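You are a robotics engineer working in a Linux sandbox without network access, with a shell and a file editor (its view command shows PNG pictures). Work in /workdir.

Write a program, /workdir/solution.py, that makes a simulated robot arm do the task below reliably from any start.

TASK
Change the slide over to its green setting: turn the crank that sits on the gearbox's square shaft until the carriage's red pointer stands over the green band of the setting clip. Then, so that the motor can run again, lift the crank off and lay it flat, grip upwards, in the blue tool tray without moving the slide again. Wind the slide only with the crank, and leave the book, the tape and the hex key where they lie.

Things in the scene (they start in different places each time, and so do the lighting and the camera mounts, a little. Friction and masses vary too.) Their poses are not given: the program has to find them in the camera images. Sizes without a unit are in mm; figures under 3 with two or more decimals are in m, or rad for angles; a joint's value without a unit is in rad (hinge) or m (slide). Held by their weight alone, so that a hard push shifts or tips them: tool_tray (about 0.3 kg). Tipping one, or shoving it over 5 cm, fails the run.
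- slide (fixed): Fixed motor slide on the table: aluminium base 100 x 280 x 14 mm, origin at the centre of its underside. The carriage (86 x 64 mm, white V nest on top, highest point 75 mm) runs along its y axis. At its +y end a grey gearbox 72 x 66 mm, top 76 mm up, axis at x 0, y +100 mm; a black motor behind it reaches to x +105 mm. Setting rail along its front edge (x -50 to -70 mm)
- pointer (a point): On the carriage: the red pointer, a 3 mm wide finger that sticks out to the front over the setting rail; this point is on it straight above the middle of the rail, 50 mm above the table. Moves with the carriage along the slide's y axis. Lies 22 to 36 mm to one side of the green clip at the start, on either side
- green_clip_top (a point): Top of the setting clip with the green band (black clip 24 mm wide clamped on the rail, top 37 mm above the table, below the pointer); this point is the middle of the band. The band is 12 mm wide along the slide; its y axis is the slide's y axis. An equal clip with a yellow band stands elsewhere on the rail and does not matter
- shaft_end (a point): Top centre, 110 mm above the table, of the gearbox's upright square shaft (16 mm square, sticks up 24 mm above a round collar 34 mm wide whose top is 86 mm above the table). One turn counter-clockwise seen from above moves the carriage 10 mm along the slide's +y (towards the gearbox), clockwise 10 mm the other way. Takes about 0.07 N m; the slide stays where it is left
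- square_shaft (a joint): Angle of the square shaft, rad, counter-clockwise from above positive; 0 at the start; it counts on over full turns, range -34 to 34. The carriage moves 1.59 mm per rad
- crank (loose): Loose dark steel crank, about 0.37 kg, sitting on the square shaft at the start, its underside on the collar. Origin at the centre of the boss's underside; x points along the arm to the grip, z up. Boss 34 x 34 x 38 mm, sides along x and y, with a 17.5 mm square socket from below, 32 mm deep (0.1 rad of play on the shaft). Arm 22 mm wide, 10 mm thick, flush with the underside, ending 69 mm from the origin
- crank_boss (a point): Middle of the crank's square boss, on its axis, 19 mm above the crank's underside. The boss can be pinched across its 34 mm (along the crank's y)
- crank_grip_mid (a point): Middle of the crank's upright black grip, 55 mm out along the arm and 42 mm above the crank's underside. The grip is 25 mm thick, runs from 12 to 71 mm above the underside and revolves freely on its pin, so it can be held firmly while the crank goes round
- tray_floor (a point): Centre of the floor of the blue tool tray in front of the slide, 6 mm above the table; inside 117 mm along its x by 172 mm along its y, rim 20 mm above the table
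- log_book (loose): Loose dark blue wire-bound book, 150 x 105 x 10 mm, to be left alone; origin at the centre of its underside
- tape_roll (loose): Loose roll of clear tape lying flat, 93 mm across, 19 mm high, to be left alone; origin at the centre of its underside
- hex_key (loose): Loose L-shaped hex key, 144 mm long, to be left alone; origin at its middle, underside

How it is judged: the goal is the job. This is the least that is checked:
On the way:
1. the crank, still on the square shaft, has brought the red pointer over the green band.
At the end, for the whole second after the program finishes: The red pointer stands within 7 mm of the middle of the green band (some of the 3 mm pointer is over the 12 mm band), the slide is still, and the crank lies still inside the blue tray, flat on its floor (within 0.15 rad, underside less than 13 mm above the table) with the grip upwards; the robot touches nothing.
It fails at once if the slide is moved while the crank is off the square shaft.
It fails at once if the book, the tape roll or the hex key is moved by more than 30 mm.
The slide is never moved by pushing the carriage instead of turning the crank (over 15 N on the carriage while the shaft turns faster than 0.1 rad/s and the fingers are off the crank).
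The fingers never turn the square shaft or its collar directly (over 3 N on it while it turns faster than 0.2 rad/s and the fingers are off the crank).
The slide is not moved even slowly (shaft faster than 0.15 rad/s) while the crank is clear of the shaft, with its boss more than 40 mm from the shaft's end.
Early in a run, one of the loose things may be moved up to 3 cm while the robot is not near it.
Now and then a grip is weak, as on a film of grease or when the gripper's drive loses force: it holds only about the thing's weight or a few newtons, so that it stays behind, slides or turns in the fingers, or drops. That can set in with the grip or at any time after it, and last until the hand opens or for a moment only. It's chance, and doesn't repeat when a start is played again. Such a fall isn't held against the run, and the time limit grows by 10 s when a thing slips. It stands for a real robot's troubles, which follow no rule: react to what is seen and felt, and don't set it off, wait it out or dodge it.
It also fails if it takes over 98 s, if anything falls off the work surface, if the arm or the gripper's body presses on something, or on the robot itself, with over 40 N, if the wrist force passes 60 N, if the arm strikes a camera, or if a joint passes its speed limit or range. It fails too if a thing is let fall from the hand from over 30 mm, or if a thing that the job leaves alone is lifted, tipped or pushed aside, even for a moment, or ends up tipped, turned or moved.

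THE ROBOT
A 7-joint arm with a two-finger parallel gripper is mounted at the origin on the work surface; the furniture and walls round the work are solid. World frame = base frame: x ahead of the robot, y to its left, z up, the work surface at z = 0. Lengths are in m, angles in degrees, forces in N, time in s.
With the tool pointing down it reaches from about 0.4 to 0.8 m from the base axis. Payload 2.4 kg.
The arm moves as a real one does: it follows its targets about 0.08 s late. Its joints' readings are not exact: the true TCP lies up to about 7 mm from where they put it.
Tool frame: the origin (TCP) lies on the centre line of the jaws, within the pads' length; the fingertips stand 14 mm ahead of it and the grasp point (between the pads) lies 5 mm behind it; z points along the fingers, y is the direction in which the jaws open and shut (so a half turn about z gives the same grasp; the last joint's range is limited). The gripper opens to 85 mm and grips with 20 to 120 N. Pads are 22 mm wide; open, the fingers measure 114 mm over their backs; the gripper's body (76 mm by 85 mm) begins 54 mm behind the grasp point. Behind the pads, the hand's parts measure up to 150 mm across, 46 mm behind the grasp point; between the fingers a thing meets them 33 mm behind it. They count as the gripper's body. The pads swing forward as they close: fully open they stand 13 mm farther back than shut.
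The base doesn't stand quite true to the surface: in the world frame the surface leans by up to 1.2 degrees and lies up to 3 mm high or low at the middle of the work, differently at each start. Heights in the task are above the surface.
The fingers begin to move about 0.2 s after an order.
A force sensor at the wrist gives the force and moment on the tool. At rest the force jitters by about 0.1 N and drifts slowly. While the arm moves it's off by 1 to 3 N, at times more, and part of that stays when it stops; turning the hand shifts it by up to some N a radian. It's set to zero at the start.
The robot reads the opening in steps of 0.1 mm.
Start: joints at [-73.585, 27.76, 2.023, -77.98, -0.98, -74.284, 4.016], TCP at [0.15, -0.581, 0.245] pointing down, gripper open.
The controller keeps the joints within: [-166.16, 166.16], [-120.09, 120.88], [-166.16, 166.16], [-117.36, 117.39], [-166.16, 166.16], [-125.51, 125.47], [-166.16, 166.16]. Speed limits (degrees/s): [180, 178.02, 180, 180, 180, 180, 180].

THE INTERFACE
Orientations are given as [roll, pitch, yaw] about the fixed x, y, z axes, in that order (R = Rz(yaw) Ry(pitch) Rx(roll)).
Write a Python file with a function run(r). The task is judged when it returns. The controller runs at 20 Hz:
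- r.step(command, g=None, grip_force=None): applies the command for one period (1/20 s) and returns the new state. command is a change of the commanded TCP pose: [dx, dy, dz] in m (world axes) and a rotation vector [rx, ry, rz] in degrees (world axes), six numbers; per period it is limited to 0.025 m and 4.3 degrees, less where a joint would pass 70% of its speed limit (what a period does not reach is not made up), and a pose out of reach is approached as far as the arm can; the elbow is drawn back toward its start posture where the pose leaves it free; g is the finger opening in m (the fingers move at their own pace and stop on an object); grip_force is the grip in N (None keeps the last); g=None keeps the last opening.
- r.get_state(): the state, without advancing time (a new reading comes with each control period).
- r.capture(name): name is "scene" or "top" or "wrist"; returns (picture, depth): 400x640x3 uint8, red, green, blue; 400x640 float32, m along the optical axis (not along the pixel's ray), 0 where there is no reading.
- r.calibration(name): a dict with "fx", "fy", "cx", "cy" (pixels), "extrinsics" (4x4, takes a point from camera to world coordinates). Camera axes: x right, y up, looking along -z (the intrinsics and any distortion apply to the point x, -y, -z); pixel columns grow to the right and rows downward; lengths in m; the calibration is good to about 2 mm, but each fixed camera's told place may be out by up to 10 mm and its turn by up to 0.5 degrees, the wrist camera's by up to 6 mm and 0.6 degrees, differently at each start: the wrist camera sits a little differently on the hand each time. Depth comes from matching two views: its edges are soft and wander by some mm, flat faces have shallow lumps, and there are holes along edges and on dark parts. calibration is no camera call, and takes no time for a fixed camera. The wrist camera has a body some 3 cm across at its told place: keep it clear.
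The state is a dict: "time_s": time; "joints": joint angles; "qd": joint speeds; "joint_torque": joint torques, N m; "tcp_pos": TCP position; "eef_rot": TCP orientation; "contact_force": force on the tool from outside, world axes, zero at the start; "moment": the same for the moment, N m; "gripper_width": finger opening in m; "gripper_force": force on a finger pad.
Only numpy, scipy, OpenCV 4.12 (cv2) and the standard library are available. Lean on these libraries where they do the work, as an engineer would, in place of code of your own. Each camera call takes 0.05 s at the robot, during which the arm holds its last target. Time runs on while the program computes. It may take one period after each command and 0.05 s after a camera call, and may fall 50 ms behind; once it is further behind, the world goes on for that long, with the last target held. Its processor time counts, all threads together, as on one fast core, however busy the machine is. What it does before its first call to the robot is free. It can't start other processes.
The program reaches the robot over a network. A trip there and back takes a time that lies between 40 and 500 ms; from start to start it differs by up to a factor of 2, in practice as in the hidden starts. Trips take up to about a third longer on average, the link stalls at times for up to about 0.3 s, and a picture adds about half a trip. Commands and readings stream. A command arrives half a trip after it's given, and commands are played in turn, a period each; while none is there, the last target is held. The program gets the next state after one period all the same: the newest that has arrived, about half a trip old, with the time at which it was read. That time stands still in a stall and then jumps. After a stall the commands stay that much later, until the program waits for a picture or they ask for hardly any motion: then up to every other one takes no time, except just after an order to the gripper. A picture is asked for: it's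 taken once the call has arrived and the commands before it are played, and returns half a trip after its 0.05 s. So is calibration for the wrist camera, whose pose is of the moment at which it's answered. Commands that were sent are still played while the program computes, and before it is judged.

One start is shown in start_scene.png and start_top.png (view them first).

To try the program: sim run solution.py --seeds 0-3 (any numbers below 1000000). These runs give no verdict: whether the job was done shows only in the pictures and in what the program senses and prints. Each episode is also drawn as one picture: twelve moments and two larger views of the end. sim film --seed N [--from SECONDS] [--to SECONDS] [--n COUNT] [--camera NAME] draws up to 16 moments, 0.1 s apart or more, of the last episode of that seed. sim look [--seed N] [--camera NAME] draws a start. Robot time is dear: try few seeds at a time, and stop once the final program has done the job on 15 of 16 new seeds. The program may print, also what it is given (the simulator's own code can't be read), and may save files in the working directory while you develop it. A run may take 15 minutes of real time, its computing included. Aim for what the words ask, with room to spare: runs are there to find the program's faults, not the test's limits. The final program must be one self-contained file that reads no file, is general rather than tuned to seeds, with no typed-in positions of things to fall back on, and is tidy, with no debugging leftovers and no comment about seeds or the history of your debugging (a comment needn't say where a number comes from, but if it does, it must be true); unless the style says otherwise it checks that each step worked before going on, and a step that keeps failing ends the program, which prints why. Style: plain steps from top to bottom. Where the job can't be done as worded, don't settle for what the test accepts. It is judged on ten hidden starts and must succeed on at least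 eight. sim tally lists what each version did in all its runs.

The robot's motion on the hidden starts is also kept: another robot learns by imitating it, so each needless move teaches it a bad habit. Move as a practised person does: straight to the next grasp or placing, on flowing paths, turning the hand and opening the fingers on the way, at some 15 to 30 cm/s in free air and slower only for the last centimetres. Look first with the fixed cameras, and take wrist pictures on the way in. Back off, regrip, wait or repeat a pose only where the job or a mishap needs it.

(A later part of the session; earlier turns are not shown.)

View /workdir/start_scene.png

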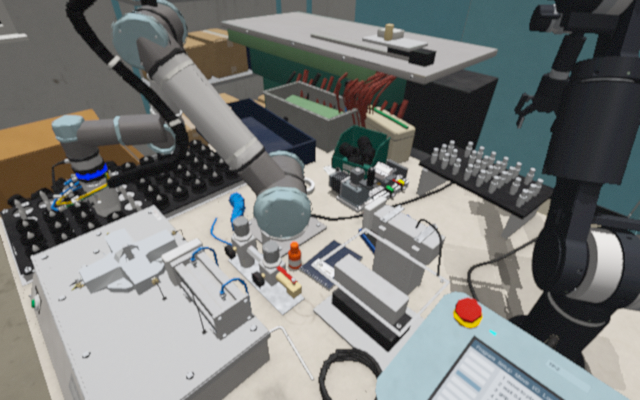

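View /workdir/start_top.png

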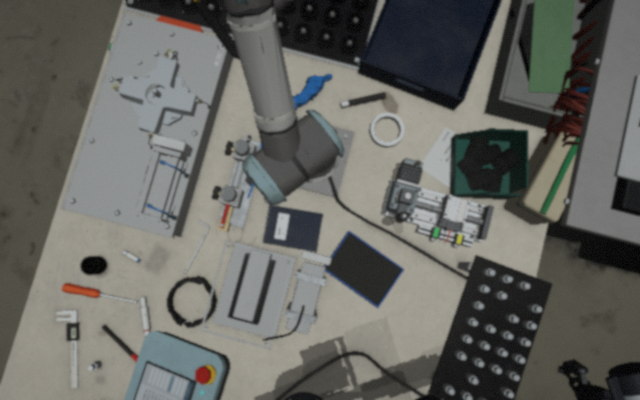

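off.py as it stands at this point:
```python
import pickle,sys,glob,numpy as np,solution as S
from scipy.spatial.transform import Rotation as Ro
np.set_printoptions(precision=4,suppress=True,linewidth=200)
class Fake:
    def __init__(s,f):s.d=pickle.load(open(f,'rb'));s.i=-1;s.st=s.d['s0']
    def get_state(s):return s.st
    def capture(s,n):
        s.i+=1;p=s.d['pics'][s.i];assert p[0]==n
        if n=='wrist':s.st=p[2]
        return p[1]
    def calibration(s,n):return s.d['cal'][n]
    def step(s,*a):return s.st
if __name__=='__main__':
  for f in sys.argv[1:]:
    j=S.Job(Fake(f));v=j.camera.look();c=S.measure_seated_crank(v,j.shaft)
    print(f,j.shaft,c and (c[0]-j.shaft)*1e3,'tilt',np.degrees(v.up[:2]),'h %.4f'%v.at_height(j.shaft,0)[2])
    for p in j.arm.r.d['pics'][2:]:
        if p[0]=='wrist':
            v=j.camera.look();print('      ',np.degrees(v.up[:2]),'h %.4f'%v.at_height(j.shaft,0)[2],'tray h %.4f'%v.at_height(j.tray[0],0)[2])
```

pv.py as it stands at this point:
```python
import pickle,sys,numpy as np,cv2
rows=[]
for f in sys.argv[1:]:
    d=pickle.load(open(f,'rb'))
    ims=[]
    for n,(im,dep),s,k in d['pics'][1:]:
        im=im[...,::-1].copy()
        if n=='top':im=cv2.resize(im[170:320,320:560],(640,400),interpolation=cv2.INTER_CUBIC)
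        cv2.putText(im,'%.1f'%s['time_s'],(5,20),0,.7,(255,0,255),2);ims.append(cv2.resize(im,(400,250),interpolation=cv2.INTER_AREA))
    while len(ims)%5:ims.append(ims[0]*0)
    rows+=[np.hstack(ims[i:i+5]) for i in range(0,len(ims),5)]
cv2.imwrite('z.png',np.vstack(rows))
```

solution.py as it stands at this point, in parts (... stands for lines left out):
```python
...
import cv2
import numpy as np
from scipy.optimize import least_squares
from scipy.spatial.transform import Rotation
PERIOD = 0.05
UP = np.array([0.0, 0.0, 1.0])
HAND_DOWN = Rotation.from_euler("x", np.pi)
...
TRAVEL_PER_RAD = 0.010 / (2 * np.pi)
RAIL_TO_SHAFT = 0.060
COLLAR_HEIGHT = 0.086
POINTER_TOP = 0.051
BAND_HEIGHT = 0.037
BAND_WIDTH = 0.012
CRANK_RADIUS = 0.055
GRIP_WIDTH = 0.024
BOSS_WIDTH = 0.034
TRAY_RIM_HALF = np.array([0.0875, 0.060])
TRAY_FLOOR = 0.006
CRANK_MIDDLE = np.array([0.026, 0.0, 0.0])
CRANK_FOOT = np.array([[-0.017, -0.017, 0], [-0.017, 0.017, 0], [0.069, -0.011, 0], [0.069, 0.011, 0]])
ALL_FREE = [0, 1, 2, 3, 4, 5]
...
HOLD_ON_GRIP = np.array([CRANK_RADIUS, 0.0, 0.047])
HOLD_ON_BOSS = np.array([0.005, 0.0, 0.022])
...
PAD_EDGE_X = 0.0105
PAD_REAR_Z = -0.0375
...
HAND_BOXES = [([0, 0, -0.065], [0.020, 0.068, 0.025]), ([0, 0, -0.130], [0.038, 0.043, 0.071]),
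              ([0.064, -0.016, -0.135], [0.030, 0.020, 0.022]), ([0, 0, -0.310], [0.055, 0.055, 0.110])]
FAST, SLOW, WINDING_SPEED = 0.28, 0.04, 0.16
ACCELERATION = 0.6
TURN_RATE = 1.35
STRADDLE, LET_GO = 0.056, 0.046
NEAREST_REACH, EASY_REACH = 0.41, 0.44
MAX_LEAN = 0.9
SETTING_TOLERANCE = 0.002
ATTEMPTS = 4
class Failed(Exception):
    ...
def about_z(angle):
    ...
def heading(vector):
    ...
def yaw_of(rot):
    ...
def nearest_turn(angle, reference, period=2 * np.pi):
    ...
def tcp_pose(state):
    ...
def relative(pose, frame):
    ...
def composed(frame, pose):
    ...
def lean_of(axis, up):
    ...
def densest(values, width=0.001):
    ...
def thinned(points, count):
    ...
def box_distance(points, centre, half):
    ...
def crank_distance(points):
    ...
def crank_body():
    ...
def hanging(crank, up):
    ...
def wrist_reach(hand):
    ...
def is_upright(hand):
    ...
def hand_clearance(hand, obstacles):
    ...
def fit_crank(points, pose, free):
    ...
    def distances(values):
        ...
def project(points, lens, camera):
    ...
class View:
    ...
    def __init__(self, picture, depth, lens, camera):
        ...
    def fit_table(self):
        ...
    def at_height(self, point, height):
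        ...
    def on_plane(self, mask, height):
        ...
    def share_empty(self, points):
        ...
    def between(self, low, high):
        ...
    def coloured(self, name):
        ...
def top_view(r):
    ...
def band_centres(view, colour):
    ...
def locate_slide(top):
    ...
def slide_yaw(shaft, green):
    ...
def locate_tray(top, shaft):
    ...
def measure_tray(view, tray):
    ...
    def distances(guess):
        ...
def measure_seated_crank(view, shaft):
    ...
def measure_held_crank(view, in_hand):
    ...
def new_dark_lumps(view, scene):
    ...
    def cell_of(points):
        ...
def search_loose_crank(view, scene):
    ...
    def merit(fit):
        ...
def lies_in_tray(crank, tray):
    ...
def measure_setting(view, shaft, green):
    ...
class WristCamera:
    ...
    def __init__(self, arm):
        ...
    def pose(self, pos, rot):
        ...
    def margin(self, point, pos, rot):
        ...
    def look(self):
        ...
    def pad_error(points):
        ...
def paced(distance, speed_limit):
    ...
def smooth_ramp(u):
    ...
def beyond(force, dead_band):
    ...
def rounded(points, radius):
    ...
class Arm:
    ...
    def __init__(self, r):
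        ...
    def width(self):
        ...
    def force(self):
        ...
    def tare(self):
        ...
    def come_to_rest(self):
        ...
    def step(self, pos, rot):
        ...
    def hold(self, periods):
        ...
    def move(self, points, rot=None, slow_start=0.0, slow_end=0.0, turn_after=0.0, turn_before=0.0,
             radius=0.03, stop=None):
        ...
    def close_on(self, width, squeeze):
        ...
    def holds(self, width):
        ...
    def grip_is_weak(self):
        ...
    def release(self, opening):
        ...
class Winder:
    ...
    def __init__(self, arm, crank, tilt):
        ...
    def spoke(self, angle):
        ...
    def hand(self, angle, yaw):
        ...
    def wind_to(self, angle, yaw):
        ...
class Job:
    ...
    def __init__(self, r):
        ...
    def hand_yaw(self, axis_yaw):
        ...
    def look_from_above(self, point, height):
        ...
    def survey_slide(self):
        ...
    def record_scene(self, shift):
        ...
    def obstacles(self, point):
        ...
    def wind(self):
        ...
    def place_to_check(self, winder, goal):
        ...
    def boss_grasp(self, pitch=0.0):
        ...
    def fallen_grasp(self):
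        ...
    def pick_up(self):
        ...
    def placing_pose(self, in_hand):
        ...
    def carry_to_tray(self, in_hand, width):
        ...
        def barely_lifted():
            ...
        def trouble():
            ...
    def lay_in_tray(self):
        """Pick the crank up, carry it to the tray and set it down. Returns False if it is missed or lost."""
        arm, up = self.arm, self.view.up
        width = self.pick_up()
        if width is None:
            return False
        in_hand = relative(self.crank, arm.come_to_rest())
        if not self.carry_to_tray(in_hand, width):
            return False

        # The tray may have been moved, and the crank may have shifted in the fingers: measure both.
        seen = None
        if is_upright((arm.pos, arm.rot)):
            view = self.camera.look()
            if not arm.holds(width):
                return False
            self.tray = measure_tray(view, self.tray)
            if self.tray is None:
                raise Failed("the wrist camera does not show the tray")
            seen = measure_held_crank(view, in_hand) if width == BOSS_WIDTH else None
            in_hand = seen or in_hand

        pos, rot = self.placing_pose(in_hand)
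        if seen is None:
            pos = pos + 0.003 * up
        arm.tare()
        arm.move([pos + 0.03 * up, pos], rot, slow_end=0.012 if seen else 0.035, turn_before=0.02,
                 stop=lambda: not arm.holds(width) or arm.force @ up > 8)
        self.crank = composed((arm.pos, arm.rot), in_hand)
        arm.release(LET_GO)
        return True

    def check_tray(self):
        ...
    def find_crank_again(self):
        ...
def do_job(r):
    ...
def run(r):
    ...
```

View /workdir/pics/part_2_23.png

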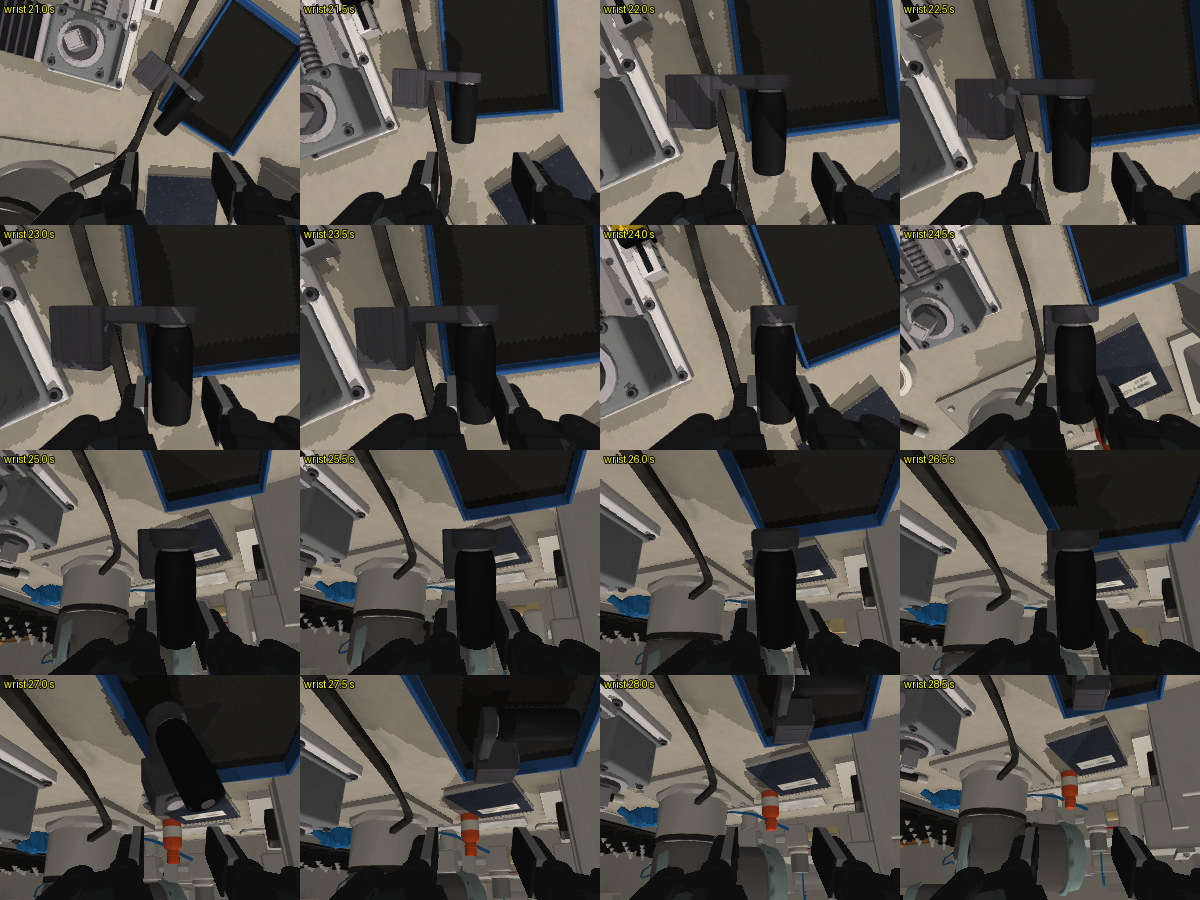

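```bash
cd /workdir; cat > t8.py <<'E'
from off import *
j=S.Job(Fake('d/r6200562978.pkl'));j.look_from_above=lambda p,h:setattr(j,'view',j.camera.look());j.survey_slide();j.camera.look()
j.view=j.camera.look();j.crank=S.search_loose_crank(j.view,j.scene);t0=j.tray;j.tray=S.measure_tray(j.view,j.tray);print(t0[0],j.tray[0],S.yaw_of(j.tray[1]))
L=j.arm.r.d['log'];h=S.tcp_pose(L[418][3]);print('tcp in crank',S.relative(h,j.crank)[0])
ih=S.relative(S.hanging(j.crank,j.view.up),h);j.arm.pos,j.arm.rot=h
print(j.placing_pose(ih)[0])
for k in(480,483,488):
    c=S.relative(S.composed(S.tcp_pose(L[k][3]),ih),j.tray);print(k,c[1].as_euler('xyz',degrees=True),c[0]+c[1].apply(S.CRANK_FOOT))
v=j.camera.look();t=S.measure_tray(v,j.tray);print(t[0],S.yaw_of(t[1]))
E
python3 t8.py; python3 pv.py d/r6200562978.pkl d/r6247628334.pkl
```

View /workdir/z.png

```text
[ 0.4168 -0.1465  0.009 ] [ 0.4238 -0.1723  0.0112] 0.914403110641751
tcp in crank [0.0565 0.0066 0.0518]
[ 0.4214 -0.1759  0.0967]
480 [ -0.4079 -30.4096 179.8935] [[ 0.037   0.0176  0.0206]
 [ 0.0368 -0.0164  0.0204]
 [-0.0372  0.0117  0.0641]
 [-0.0374 -0.0103  0.064 ]]
483 [ -0.4552 -30.2113 179.941 ] [[ 0.0376  0.0179  0.0152]
 [ 0.0374 -0.0161  0.015 ]
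 [-0.0368  0.012   0.0584]
 [-0.0369 -0.01    0.0583]]
488 [  -0.4773  -29.75   -179.9847] [[ 0.0392  0.018   0.0109]
 [ 0.0391 -0.016   0.0106]
 [-0.0354  0.012   0.0535]
 [-0.0355 -0.01    0.0533]]
[ 0.4224 -0.1726  0.0114] 0.9105648099795387
```

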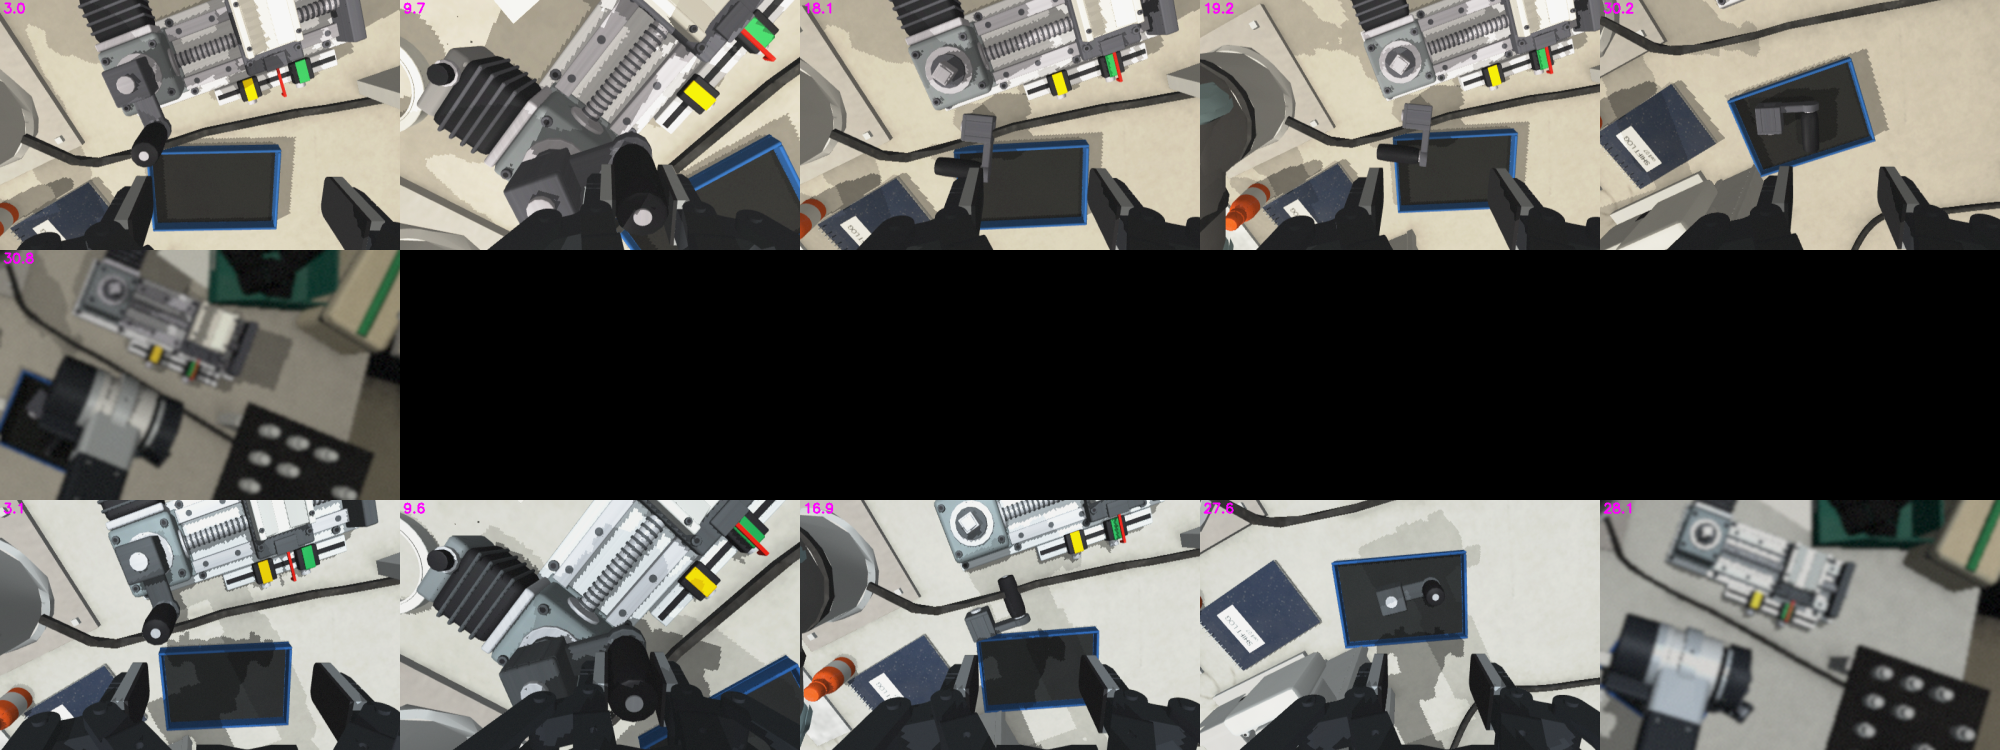

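```bash
cd /workdir; cat > ed.py <<'E'
exec(open('edl.py').read())
rep('''            pos = pos + 0.003 * up
''','''            pos = pos + up * (0.003 if width == BOSS_WIDTH else 0.009)
''')
save()
E
python3 ed.py; cat solution.py; awk 'length>120' solution.py
```

```text
"""Wind the slide to its green setting with the crank, then lay the crank in the blue tray.

Lengths are in m, angles in rad, forces in N. A pose is a pair (position, Rotation).
"""
import cv2
import numpy as np
from scipy.optimize import least_squares
from scipy.spatial.transform import Rotation

PERIOD = 0.05
UP = np.array([0.0, 0.0, 1.0])
HAND_DOWN = Rotation.from_euler("x", np.pi)

# Slide, crank and tray
TRAVEL_PER_RAD = 0.010 / (2 * np.pi)
RAIL_TO_SHAFT = 0.060
COLLAR_HEIGHT = 0.086
POINTER_TOP = 0.051
BAND_HEIGHT = 0.037
BAND_WIDTH = 0.012
CRANK_RADIUS = 0.055
GRIP_WIDTH = 0.024
BOSS_WIDTH = 0.034
TRAY_RIM_HALF = np.array([0.0875, 0.060])
TRAY_FLOOR = 0.006
CRANK_MIDDLE = np.array([0.026, 0.0, 0.0])
CRANK_FOOT = np.array([[-0.017, -0.017, 0], [-0.017, 0.017, 0], [0.069, -0.011, 0], [0.069, 0.011, 0]])
ALL_FREE = [0, 1, 2, 3, 4, 5]

# Where the TCP goes in the crank's frame
HOLD_ON_GRIP = np.array([CRANK_RADIUS, 0.0, 0.047])
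HOLD_ON_BOSS = np.array([0.005, 0.0, 0.022])

# An open pad's edge nearest the wrist camera, and its rear end, in the tool frame
PAD_EDGE_X = 0.0105
PAD_REAR_Z = -0.0375

# Boxes (centre, half size) round the knuckles, the gripper's body, the camera and the wrist, in the tool frame
HAND_BOXES = [([0, 0, -0.065], [0.020, 0.068, 0.025]), ([0, 0, -0.130], [0.038, 0.043, 0.071]),
              ([0.064, -0.016, -0.135], [0.030, 0.020, 0.022]), ([0, 0, -0.310], [0.055, 0.055, 0.110])]

FAST, SLOW, WINDING_SPEED = 0.28, 0.04, 0.16
ACCELERATION = 0.6
TURN_RATE = 1.35
STRADDLE, LET_GO = 0.056, 0.046
NEAREST_REACH, EASY_REACH = 0.41, 0.44
MAX_LEAN = 0.9
SETTING_TOLERANCE = 0.002
ATTEMPTS = 4


class Failed(Exception):
    """A step did not work; the message says why."""


# ---------------------------------------------------------------- geometry

def about_z(angle):
    return Rotation.from_rotvec(UP * angle)


def heading(vector):
    return np.arctan2(vector[1], vector[0])


def yaw_of(rot):
    return heading(rot.apply([1, 0, 0]))


def nearest_turn(angle, reference, period=2 * np.pi):
    """The angle, shifted by whole periods to lie nearest the reference."""
    return angle - period * np.round((angle - reference) / period)


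def tcp_pose(state):
    return np.array(state["tcp_pos"]), Rotation.from_euler("xyz", state["eef_rot"], degrees=True)


def relative(pose, frame):
    """The pose as seen from the frame."""
    return frame[1].inv().apply(pose[0] - frame[0]), frame[1].inv() * pose[1]


def composed(frame, pose):
    """The world pose of something that has this pose in the frame."""
    return frame[0] + frame[1].apply(pose[0]), frame[1] * pose[1]


def lean_of(axis, up):
    """Rotation vector that tips `up` over on to the axis."""
    return Rotation.align_vectors([axis], [up])[0].as_rotvec()


def densest(values, width=0.001):
    """The value round which the samples crowd most."""
    counts, edges = np.histogram(values, np.arange(values.min(), values.max() + 2 * width, width))
    peak = edges[counts.argmax()] + width / 2
    for _ in range(3):
        peak = values[np.abs(values - peak) < width].mean()
    return peak


def thinned(points, count):
    return points[::max(1, len(points) // count)]


def box_distance(points, centre, half):
    q = np.abs(points - centre) - half
    return np.linalg.norm(np.maximum(q, 0), axis=1) + np.minimum(q.max(axis=1), 0)


def crank_distance(points):
    """Signed distance from the crank's surface, for points in the crank's frame."""
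    boss = box_distance(points, [0, 0, 0.019], [0.017, 0.017, 0.019])
    arm = box_distance(points, [0.0345, 0, 0.005], [0.0345, 0.011, 0.005])
    radial = np.hypot(points[:, 0] - CRANK_RADIUS, points[:, 1])
    grip = box_distance(np.c_[radial, points[:, 2]], [0, 0.0415], [0.012, 0.0295])
    return np.minimum(np.minimum(boss, arm), grip)


def crank_body():
    """A grid of points inside the crank, in its own frame."""
    grid = np.mgrid[-0.014:0.069:0.007, -0.014:0.015:0.007, 0.003:0.07:0.007].reshape(3, -1).T
    return grid[crank_distance(grid) < -0.002]


def hanging(crank, up):
    """The crank's pose once it has swung round its held grip to hang boss down."""
    origin, turn = crank
    pin = origin + turn.apply([CRANK_RADIUS, 0, 0])
    swung = turn * about_z(heading(turn.inv().apply(up)))
    return pin - swung.apply([CRANK_RADIUS, 0, 0]), swung


def wrist_reach(hand):
    """The wrist's distance from the base axis; too small a one folds the elbow to its limit."""
    return np.linalg.norm((hand[0] - hand[1].apply([0, 0, 0.3]))[:2])


def is_upright(hand):
    return hand[1].apply(UP)[2] < -np.cos(0.4)


def hand_clearance(hand, obstacles):
    """Least distance between the hand's bulky parts and the obstacle points, a few stray points aside."""
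    local = hand[1].inv().apply(obstacles - hand[0])
    return np.sort(np.min([box_distance(local, *box) for box in HAND_BOXES], axis=0))[3]


def fit_crank(points, pose, free):
    """Refine the crank's pose on the points. `free` picks from x, y, z, rx, ry, rz in its own frame.

    Returns the pose and the share of the points that lie on the fitted crank.
    """
    local = pose[1].inv().apply(thinned(points, 700) - pose[0])
    change = np.zeros(6)

    def distances(values):
        change[free] = values
        return crank_distance(Rotation.from_rotvec(change[3:]).apply(local - change[:3], inverse=True))

    scale = np.array([0.002] * 3 + [0.05] * 3)[free]
    for tolerance in (0.004, 0.001):
        fit = least_squares(distances, change[free], x_scale=scale, loss="cauchy", f_scale=tolerance,
                            ftol=1e-3, max_nfev=20)
        on_crank = np.abs(distances(fit.x)) < 0.002
    return (pose[0] + pose[1].apply(change[:3]), pose[1] * Rotation.from_rotvec(change[3:])), on_crank.mean()


# ---------------------------------------------------------------- seeing

def project(points, lens, camera):
    """Column, row and depth at which the camera sees the points."""
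    x, y, z = camera[1].inv().apply(points - camera[0]).T
    return lens["cx"] - lens["fx"] * x / z, lens["cy"] + lens["fy"] * y / z, -z


class View:
    """A picture with a world point and a height above the table for each pixel."""

    def __init__(self, picture, depth, lens, camera):
        rows, cols = np.indices(depth.shape, dtype=np.float32)
        rays = np.dstack([(cols - lens["cx"]) / lens["fx"], (lens["cy"] - rows) / lens["fy"], -np.ones_like(rows)])
        self.lens, self.camera, self.eye, self.depth = lens, camera, camera[0], depth
        self.rays = cv2.transform(rays, camera[1].as_matrix())
        self.points = self.rays * depth[..., None] + self.eye.astype(np.float32)
        self.valid = depth > 0
        square = np.ones((3, 3), np.uint8)
        self.sharp = self.valid & (cv2.morphologyEx(depth, cv2.MORPH_GRADIENT, square) < 0.006)
        self.hsv = cv2.cvtColor(picture, cv2.COLOR_RGB2HSV)
        self.fit_table()

    def fit_table(self):
        """Find the nearly level plane with the most points on it and next to none below it."""
        low = self.points[::5, ::5][self.valid[::5, ::5]].astype(float)
        low = thinned(low[np.abs(low[:, 2]) < 0.03], 1200)
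        if len(low) < 300:
            raise Failed("the table is not in the picture")
        basis = np.c_[low[:, :2], np.ones(len(low))]
        samples = np.random.default_rng(0).integers(len(low), size=(300, 3))
        planes = (np.linalg.pinv(basis[samples]) @ low[samples, 2:])[..., 0]
        above = low[:, 2] - planes @ basis.T
        score = (np.abs(above) < 0.002).mean(axis=1) - 3 * (above < -0.004).mean(axis=1)
        plane = planes[np.argmax(score - (np.hypot(planes[:, 0], planes[:, 1]) > 0.05))]
        for _ in range(4):
            near = np.abs(low[:, 2] - basis @ plane) < 0.0025
            plane = np.linalg.lstsq(basis[near], low[near, 2], rcond=None)[0]
        normal = np.r_[-plane[:2], 1]
        self.up, self.level = normal / np.linalg.norm(normal), plane[2] / np.linalg.norm(normal)
        self.tilt = Rotation.align_vectors([self.up], [UP])[0]
        self.height = self.points @ self.up.astype(np.float32) - np.float32(self.level)

    def at_height(self, point, height):
        """The point moved along the table's normal to the given height."""
        return point + self.up * (height + self.level - point @ self.up)

    def on_plane(self, mask, height):
        """Where the masked pixels' rays meet the plane at the given height."""
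        rays = self.rays[mask]
        return self.eye + rays * ((height + self.level - self.eye @ self.up) / (rays @ self.up))[:, None]

    def share_empty(self, points):
        """The share of the points that the camera looks right through."""
        col, row, depth = project(points, self.lens, self.camera)
        return np.mean(self.depth[row.clip(0, 399).astype(int), col.clip(0, 639).astype(int)] > depth + 0.005)

    def between(self, low, high):
        return self.valid & (self.height > low) & (self.height < high)

    def coloured(self, name):
        hues, saturation = {"red": ([(0, 8), (170, 180)], 100), "yellow": ([(16, 36)], 100),
                            "green": ([(50, 80)], 75), "blue": ([(100, 122)], 80)}[name]
        return np.any([cv2.inRange(self.hsv, (low, saturation, 35), (high, 255, 255)) for low, high in hues], axis=0)


def top_view(r):
    picture, depth = r.capture("top")
    lens = r.calibration("top")
    place = np.array(lens["extrinsics"])
    return View(picture, depth, lens, (place[:3, 3], Rotation.from_matrix(place[:3, :3])))


def band_centres(view, colour):
    """Centres of the patches that have the colour, size and height of a clip's band."""
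    count, labels, stats, _ = cv2.connectedComponentsWithStats(view.coloured(colour).astype(np.uint8))
    centres = []
    for label in range(1, count):
        if 15 < stats[label, cv2.CC_STAT_AREA] < 150:
            patch = labels == label
            if (patch & view.between(0.015, 0.06)).sum() > 0.4 * patch.sum():
                centres.append(view.on_plane(patch, BAND_HEIGHT).mean(axis=0))
    return centres


def locate_slide(top):
    """Rough places of the green band and of the shaft, from the top camera."""
    pairs = [(green, yellow) for green in band_centres(top, "green") for yellow in band_centres(top, "yellow")]
    carriage_high, boss_high = top.points[top.between(0.04, 0.085)], top.points[top.between(0.108, 0.135)]
    best, found = 0, None
    for green, yellow in pairs:
        if not 0.02 < np.linalg.norm(green - yellow) < 0.16:
            continue
        for sense in (1, -1):
            axes = about_z(heading(sense * (yellow - green)) - np.pi / 2)
            x, y, _ = axes.inv().apply(carriage_high - green).T
            carriage = np.sum((np.abs(x - RAIL_TO_SHAFT) < 0.04) & (np.abs(y) < 0.06))
            x, y, _ = axes.inv().apply(boss_high - green).T
            boss = boss_high[(np.abs(x - RAIL_TO_SHAFT) < 0.028) & (y > 0.05) & (y < 0.24)]
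            if len(boss) > 20 and carriage > best:
                best, found = carriage, (green, top.at_height(np.median(boss, axis=0), COLLAR_HEIGHT))
    if found is None:
        raise Failed("the top camera does not show the slide with its clips and crank")
    return found


def slide_yaw(shaft, green):
    """Heading of the slide's x axis, from the shaft and a point on the rail."""
    to_shaft = (shaft - green)[:2]
    return heading(to_shaft) - np.arccos(RAIL_TO_SHAFT / np.linalg.norm(to_shaft))


def locate_tray(top, shaft):
    """Rough pose of the tray (x along its length): the best match of its outline to the low blue pixels."""
    cell, cells = 0.004, 176
    corner = shaft[:2] - cell * cells / 2
    rim = top.on_plane(top.coloured("blue") & (top.between(-0.01, 0.035) | ~top.valid), 0.018)
    blue = np.histogram2d(*((rim[:, :2] - corner) / cell).T, bins=cells, range=[[0, cells]] * 2)[0] > 0
    offsets = (np.indices((61, 61)).reshape(2, -1).T - 30) * cell
    best, found = 0.1, None
    for yaw in np.arange(0, np.pi, np.pi / 45):
        distance = box_distance(offsets @ about_z(yaw).as_matrix()[:2, :2], 0, TRAY_RIM_HALF).reshape(61, 61)
        outline, inside = np.abs(distance) < 0.005, distance < -0.012
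        score = cv2.filter2D(blue.astype(np.float32), -1, outline / outline.sum() - inside / inside.sum())
        if score.max() > best:
            place = corner + (np.array(np.unravel_index(score.argmax(), score.shape)) + 0.5) * cell
            best, found = score.max(), (top.at_height(np.r_[place, 0], TRAY_FLOOR), about_z(yaw))
    if found is None:
        raise Failed("the top camera does not show the blue tray")
    return found


def measure_tray(view, tray):
    """Pose of the tray's floor from a wrist picture, starting from an earlier one; None if it does not show."""
    rim = view.points[view.coloured("blue") & view.between(0.012, 0.026)]
    rim = rim[np.abs(box_distance(tray[1].inv().apply(rim - tray[0])[:, :2], 0, TRAY_RIM_HALF)) < 0.045]
    if len(rim) < 150:
        return None
    rim = thinned(rim, 600)

    def distances(guess):
        return box_distance((rim[:, :2] - guess[:2]) @ about_z(guess[2]).as_matrix()[:2, :2], 0, TRAY_RIM_HALF)

    guess = np.r_[tray[0][:2], yaw_of(tray[1])]
    for tolerance in (0.02, 0.002):
        guess = least_squares(distances, guess, x_scale=[0.01, 0.01, 0.1], loss="cauchy", f_scale=tolerance).x
    if np.mean(np.abs(distances(guess)) < 0.004) < 0.6:
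        return None
    return view.at_height(np.r_[guess[:2], 0], TRAY_FLOOR), view.tilt * about_z(guess[2])


def measure_seated_crank(view, shaft):
    """Pose of the crank on the shaft from a wrist picture, or None if it is not there."""
    near = np.linalg.norm(view.points[..., :2] - shaft[:2], axis=2) < 0.095
    boss = view.points[near & view.sharp & view.between(0.121, 0.130)]
    grip = view.points[near & view.sharp & view.between(0.135, 0.162)]
    if len(grip) < 50:
        return None
    grip = np.median(grip, axis=0)
    boss = boss[np.linalg.norm(boss[:, :2] - grip[:2], axis=1) > 0.025]
    if len(boss) < 200:
        return None
    boss = np.median(boss, axis=0)
    guess = view.at_height(boss, COLLAR_HEIGHT), view.tilt * about_z(heading(grip - boss))
    crank, share = fit_crank(view.points[near & view.sharp & view.between(0.092, 0.162)], guess, [0, 1, 5])
    return crank if share > 0.7 else None


def measure_held_crank(view, in_hand):
    """The pinched crank's pose in the hand, starting from what it was at the grasp; None if it does not show there."""
    close = view.points[view.sharp & view.between(0.03, 0.2)][::3]
    points = view.hand[1].inv().apply(close - view.hand[0])
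    points = points[(np.abs(points[:, 1]) < BOSS_WIDTH / 2 - 0.002) & (np.abs(points[:, 0]) < 0.08)
                    & (points[:, 2] > -0.035) & (points[:, 2] < 0.075)]
    if len(points) < 100:
        return None
    for swing in (0, 0.4, -0.4, 0.8, -0.8):
        guess = composed((np.zeros(3), Rotation.from_rotvec([0, swing, 0])), in_hand)
        pose, share = fit_crank(points, guess, [0, 2, 4])
< truncated lines 349-689 >
...ight):
        """Take a wrist picture with the TCP at this height over the point, rising out of the clutter first."""
        arm = self.arm
        pos, rot = self.top.at_height(point, height), about_z(self.side_on) * HAND_DOWN
        climb = pos[2] - 0.02 - arm.pos[2]
        if climb > 0:
            arm.move([arm.pos + UP * climb, pos], rot, turn_after=climb - 0.02)
        else:
            arm.move([pos], rot)
        self.view = self.camera.look()

    def survey_slide(self):
        """Measure the crank on the shaft and the pointer's distance from the band. False if the crank is off."""
        self.look_from_above(0.6 * self.shaft + 0.4 * self.green - about_z(self.side_on).apply([0.04, 0, 0]), 0.235)
        self.crank = measure_seated_crank(self.view, self.shaft)
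        self.seated = self.crank is not None
        if self.seated:
            if self.scene is None:
                self.record_scene(self.crank[0] - self.shaft)
            self.shaft = self.crank[0]
            setting = measure_setting(self.view, self.shaft, self.green)
            if setting is None:
                raise Failed("the wrist camera does not show the pointer and the green band")
            self.green, self.gap = setting
        return self.seated

    def record_scene(self, shift):
        """Keep what stands on the table, without the crank; `shift` brings the top camera in line with the wrist's."""
        self.tray = self.tray[0] + shift, self.tray[1]
        points = np.vstack([self.top.points[self.top.between(0.012, 0.5)] + shift,
                            thinned(self.view.points[self.view.sharp & self.view.between(0.012, 0.16)], 20000)])
        points = points[np.linalg.norm(points[:, :2] - self.tray[0][:2], axis=1) < 0.4]
        points = points[crank_distance(self.crank[1].inv().apply(points - self.crank[0])) > 0.015]
        grid = np.mgrid[-0.036:0.037:0.004, -0.036:0.037:0.004].reshape(2, -1).T
        gearbox = np.c_[grid, np.where(np.abs(grid).max(axis=1) < 0.013, 0.024, 0.0)]
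        self.scene = np.vstack([points, self.crank[0] + about_z(slide_yaw(self.shaft, self.green)).apply(gearbox)])

    def obstacles(self, point):
        """Points on what stands round the point, taken as solid from its top down."""
        tops = thinned(self.scene[np.linalg.norm(self.scene[:, :2] - point[:2], axis=1) < 0.3], 4000)
        solid = np.vstack([tops - UP * depth for depth in np.arange(0, 0.3, 0.035)])
        return solid[solid[:, 2] > self.tray[0][2] + 0.02]

    def wind(self):
        """Take the grip and wind the pointer over the band. Returns False if the grip is missed or lost."""
        arm, tilt, up = self.arm, self.view.tilt, self.view.up
        hold = self.crank[0] + self.crank[1].apply(HOLD_ON_GRIP)
        yaw = nearest_turn(yaw_of(self.crank[1]), self.side_on, np.pi)
        arm.opening = STRADDLE
        arm.move([hold + 0.06 * up, hold], tilt * about_z(yaw) * HAND_DOWN, slow_end=0.008, radius=0.02)
        arm.tare()
        if not arm.close_on(GRIP_WIDTH, 40):
            return False

        winder = Winder(arm, self.crank, tilt)
        goal = winder.angle + self.gap / TRAVEL_PER_RAD

        # Wind to the last place before the goal from which the pointer shows, and check it there.
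        setting = None
        angle, yaw = self.place_to_check(winder, goal)
        if angle is not None:
            if not winder.wind_to(angle, yaw):
                return False
            setting = measure_setting(self.camera.look(), self.shaft, self.green)
        if setting is not None:
            gap, expected = setting[1], (goal - angle) * TRAVEL_PER_RAD
            print(f"The pointer has {1000 * gap:.1f} mm to go ({1000 * expected:.1f} mm by the count of turns)")
            if abs(gap - expected) > SETTING_TOLERANCE:
                goal = angle + gap / TRAVEL_PER_RAD

        # Finish with the jaws across the crank, ready to slide along it to the boss.
        if not winder.wind_to(goal, self.hand_yaw(goal)):
            return False
        arm.release(STRADDLE)
        self.crank, self.gap = (self.shaft, tilt * about_z(goal)), 0.0
        return setting is not None or (self.survey_slide() and abs(self.gap) < SETTING_TOLERANCE)

    def place_to_check(self, winder, goal):
        """Crank angle and hand yaw, as near the goal as may be, at which the wrist camera sees the band."""
        end_yaw = self.hand_yaw(goal)
        shorts = np.arange(0, min(abs(goal - winder.angle), 3 * np.pi), 0.15)
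        angles = goal - np.sign(goal - winder.angle) * shorts
        yaws = end_yaw + np.clip(self.side_on - 0.55 - end_yaw, -0.4 * shorts, 0.4 * shorts)
        margins = [min(45, self.camera.margin(self.green, *winder.hand(*stop))) for stop in zip(angles, yaws)]
        best = np.argmax(margins)
        return (angles[best], yaws[best]) if margins[best] > 20 else (None, None)

    def boss_grasp(self, pitch=0.0):
        """Hand pose that pinches the boss, pitched about the jaws' axis."""
        origin, turn = self.crank
        flip = about_z(self.hand_yaw(yaw_of(turn)) - yaw_of(turn))
        return origin + turn.apply(HOLD_ON_BOSS), turn * Rotation.from_rotvec([0, pitch, 0]) * flip * HAND_DOWN

    def fallen_grasp(self):
        """A free and reachable grasp on the fallen crank, and its width.

        An upright crank is taken by the boss; any other by the grip, with the hand leaning so as to stand it up.
        """
        (origin, turn), view = self.crank, self.view
        axis = turn.apply(UP)
        tipped = np.arccos(axis @ view.up)
        options = [(self.boss_grasp(pitch), BOSS_WIDTH) for pitch in (0, 0.35, -0.35) if tipped < 0.7]
        grip = origin + turn.apply([CRANK_RADIUS, 0, 0.053])
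        hold = view.at_height(grip, grip @ view.up - view.level + 0.006 * np.sin(tipped))
        for lean in np.minimum([0.5, 0.25, 0.0], tipped) if tipped < 2.1 else []:
            leaning = Rotation.from_rotvec(about_z(heading(axis)).apply([0, lean, 0]))
            options.append(((hold, view.tilt * leaning * about_z(self.hand_yaw(heading(axis))) * HAND_DOWN), GRIP_WIDTH))
        obstacles = np.vstack([self.obstacles(origin), origin + turn.apply(crank_body())])
        for hand, width in options:
            if wrist_reach(hand) > NEAREST_REACH and hand_clearance(hand, obstacles) > 0.005:
                return hand, width
        raise Failed("the crank has fallen where, or in a way that, the hand cannot take it")

    def pick_up(self):
        """Grasp the crank as it lies. Returns the width held, or None if the fingers miss it."""
        arm = self.arm
        (hold, rot), width = (self.boss_grasp(), BOSS_WIDTH) if self.seated else self.fallen_grasp()
        arm.opening = width + 0.022
        if np.linalg.norm(arm.pos - hold) < 0.07:
            # The fingers are still astride the crank: slide along it.
            arm.move([hold - rot.apply([0, 0, 0.02]), hold], rot, radius=0.02)
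        else:
            entry = hold - rot.apply([0, 0, 0.07])
            above = np.r_[entry[:2], max(entry[2] + 0.02, self.shaft[2] + 0.1)]
            arm.tare()
            if not arm.move([above, entry, hold], rot, slow_end=0.03, turn_before=0.08,
                            stop=lambda: np.linalg.norm(arm.force) > 10):
                return None
        arm.tare()
        if not arm.close_on(width, 25 if width == BOSS_WIDTH else 80):
            return None
        if width == GRIP_WIDTH and self.crank[1].apply(UP) @ self.view.up < 0.97:
            self.crank = hanging(self.crank, self.view.up)
        return width

    def placing_pose(self, in_hand):
        """Hand pose that stands the crank along the tray, just above its floor, with room round the hand."""
        arm, up = self.arm, self.tray[1].apply(UP)
        obstacles = self.obstacles(self.tray[0])
        options = []
        for sense in (0, np.pi):
            rot = self.tray[1] * about_z(sense) * in_hand[1].inv()
            lean = lean_of(-rot.apply(UP), up)
            rot = Rotation.from_rotvec(-lean * max(0, 1 - MAX_LEAN / (np.linalg.norm(lean) + 1e-9))) * rot
            if abs(nearest_turn(yaw_of(rot), yaw_of(arm.rot)) - heading(self.tray[0])) > 2.6:
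                continue
            offset, turn = composed((np.zeros(3), rot), in_hand)
            lowest = ((offset + turn.apply(CRANK_FOOT)) @ up).min()
            middle = offset + turn.apply(CRANK_MIDDLE)
            centred = self.tray[0] - middle + up * (middle @ up - lowest + 0.001)
            unusual = abs(self.hand_yaw(yaw_of(rot)) - nearest_turn(yaw_of(rot), heading(self.shaft))) > 1
            for shift in np.array([[x, y, 0] for x in (-0.022, 0, 0.022) for y in (-0.012, 0, 0.012)]):
                pos = centred + self.tray[1].apply(shift)
                room = hand_clearance((pos, rot), obstacles)
                cramped = max(0, EASY_REACH - wrist_reach((pos, rot)))
                cost = 0.3 * np.linalg.norm(shift) + 0.6 * cramped + 0.03 * unusual - min(room, 0.035)
                options.append((cost, room, pos, rot))
        _, room, pos, rot = min(options, key=lambda option: option[0], default=(0, 0, None, None))
        if room <= 0:
            raise Failed("there is no room for the hand over the tray")
        return pos, rot

    def carry_to_tray(self, in_hand, width):
        """Lift the crank clear and bring it over the tray, whose far end then shows. False if the crank is lost."""
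        arm, up, start = self.arm, self.view.up, self.arm.pos
        pos, rot = self.placing_pose(in_hand)
        ahead = about_z(yaw_of(rot)).apply([1, 0, 0])
        over = pos + 0.07 * up + ahead * max(0, 0.02 - (pos - self.tray[0]) @ ahead)
        if self.seated:
            lifted = start + 0.06 * up
            route = [lifted, self.view.at_height(0.7 * over + 0.3 * lifted, 0.155), over]
        else:
            route = [self.view.at_height(start, 0.2), self.view.at_height(over, 0.2), over]

        def barely_lifted():
            return np.linalg.norm(arm.pos - start) < 0.022

        def trouble():
            return not arm.holds(width) or np.linalg.norm(arm.force) > 30 or (barely_lifted() and arm.grip_is_weak())

        if arm.move(route, rot, slow_start=0.025 if self.seated else 0.01, turn_after=0.05 if self.seated else 0.08,
                    radius=0.025, stop=trouble):
            return True
        if arm.holds(width):
            if not barely_lifted():
                raise Failed("the crank struck something on the way to the tray")
            arm.move([start + 0.002 * up], slow_end=0.03)
        return False

    def lay_in_tray(self):
        """Pick the crank up, carry it to the tray and set it down. Returns False if it is missed or lost."""
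        arm, up = self.arm, self.view.up
        width = self.pick_up()
        if width is None:
            return False
        in_hand = relative(self.crank, arm.come_to_rest())
        if not self.carry_to_tray(in_hand, width):
            return False

        # The tray may have been moved, and the crank may have shifted in the fingers: measure both.
        seen = None
        if is_upright((arm.pos, arm.rot)):
            view = self.camera.look()
            if not arm.holds(width):
                return False
            self.tray = measure_tray(view, self.tray)
            if self.tray is None:
                raise Failed("the wrist camera does not show the tray")
            seen = measure_held_crank(view, in_hand) if width == BOSS_WIDTH else None
            in_hand = seen or in_hand

        pos, rot = self.placing_pose(in_hand)
        if seen is None:
            pos = pos + up * (0.003 if width == BOSS_WIDTH else 0.009)
        arm.tare()
        arm.move([pos + 0.03 * up, pos], rot, slow_end=0.012 if seen else 0.035, turn_before=0.02,
                 stop=lambda: not arm.holds(width) or arm.force @ up > 8)
        self.crank = composed((arm.pos, arm.rot), in_hand)
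        arm.release(LET_GO)
        return True

    def check_tray(self):
        """Draw the hand back and look whether the crank lies properly in the tray."""
        arm = self.arm
        clear = arm.pos - arm.rot.apply([0, 0, 0.03])
        arm.move([clear, clear + 0.05 * UP])
        if not is_upright((arm.pos, arm.rot)):
            return False
        view = self.camera.look()
        points = view.points[view.sharp & view.between(0.013, 0.082) & ~view.coloured("blue")][::3]
        points = points[box_distance(self.tray[1].inv().apply(points - self.tray[0])[:, :2], 0, TRAY_RIM_HALF) < -0.008]
        if len(points) < 100:
            return False
        crank, share = fit_crank(points, self.crank, ALL_FREE)
        return share > 0.7 and lies_in_tray(crank, self.tray)

    def find_crank_again(self):
        """After a mishap: let go, and look for the crank, first where the hand lost it."""
        arm = self.arm
        lost_at = tcp_pose(arm.state)[0]
        if arm.width < LET_GO - 0.004:
            arm.release(STRADDLE)
        arm.come_to_rest()
        if self.seated and np.linalg.norm((lost_at - self.shaft)[:2]) < 0.07 and self.survey_slide():
            return
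        self.seated = False
        for place in (lost_at, self.tray[0], self.shaft):
            self.look_from_above(place, 0.27)
            self.crank = search_loose_crank(self.view, self.scene)
            if self.crank is not None:
                self.tray = measure_tray(self.view, self.tray) or self.tray
                return
        raise Failed("the crank was lost and cannot be found again")


def do_job(r):
    # 1. Find the slide and the tray with the top camera.
    job = Job(r)

    # 2. On the way in, measure the crank and the pointer with the wrist camera.
    if not job.survey_slide():
        raise Failed("the wrist camera does not show the crank on the shaft")
    print(f"The pointer has {1000 * job.gap:.1f} mm to go")

    for _ in range(ATTEMPTS):
        # 3. Wind the pointer over the green band.
        if abs(job.gap) > SETTING_TOLERANCE:
            if not job.seated:
                raise Failed("the crank came off the shaft before the slide was set")
            if not job.wind():
                print("Lost the crank's grip while winding")
                job.find_crank_again()
                continue

        # 4. Lift the crank off, lay it in the tray, and check how it lies.
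        if job.lay_in_tray() and job.check_tray():
            return
        print("The crank is not seen flat in the tray: looking for it")
        job.find_crank_again()
        if lies_in_tray(job.crank, job.tray):
            return
    raise Failed(f"the crank slipped or was missed {ATTEMPTS} times")


def run(r):
    try:
        do_job(r)
        print("Done: the slide is at its green setting and the crank lies in the tray")
    except Failed as reason:
        print("Stopped:", reason)
            options.append(((hold, view.tilt * leaning * about_z(self.hand_yaw(heading(axis))) * HAND_DOWN), GRIP_WIDTH))
```

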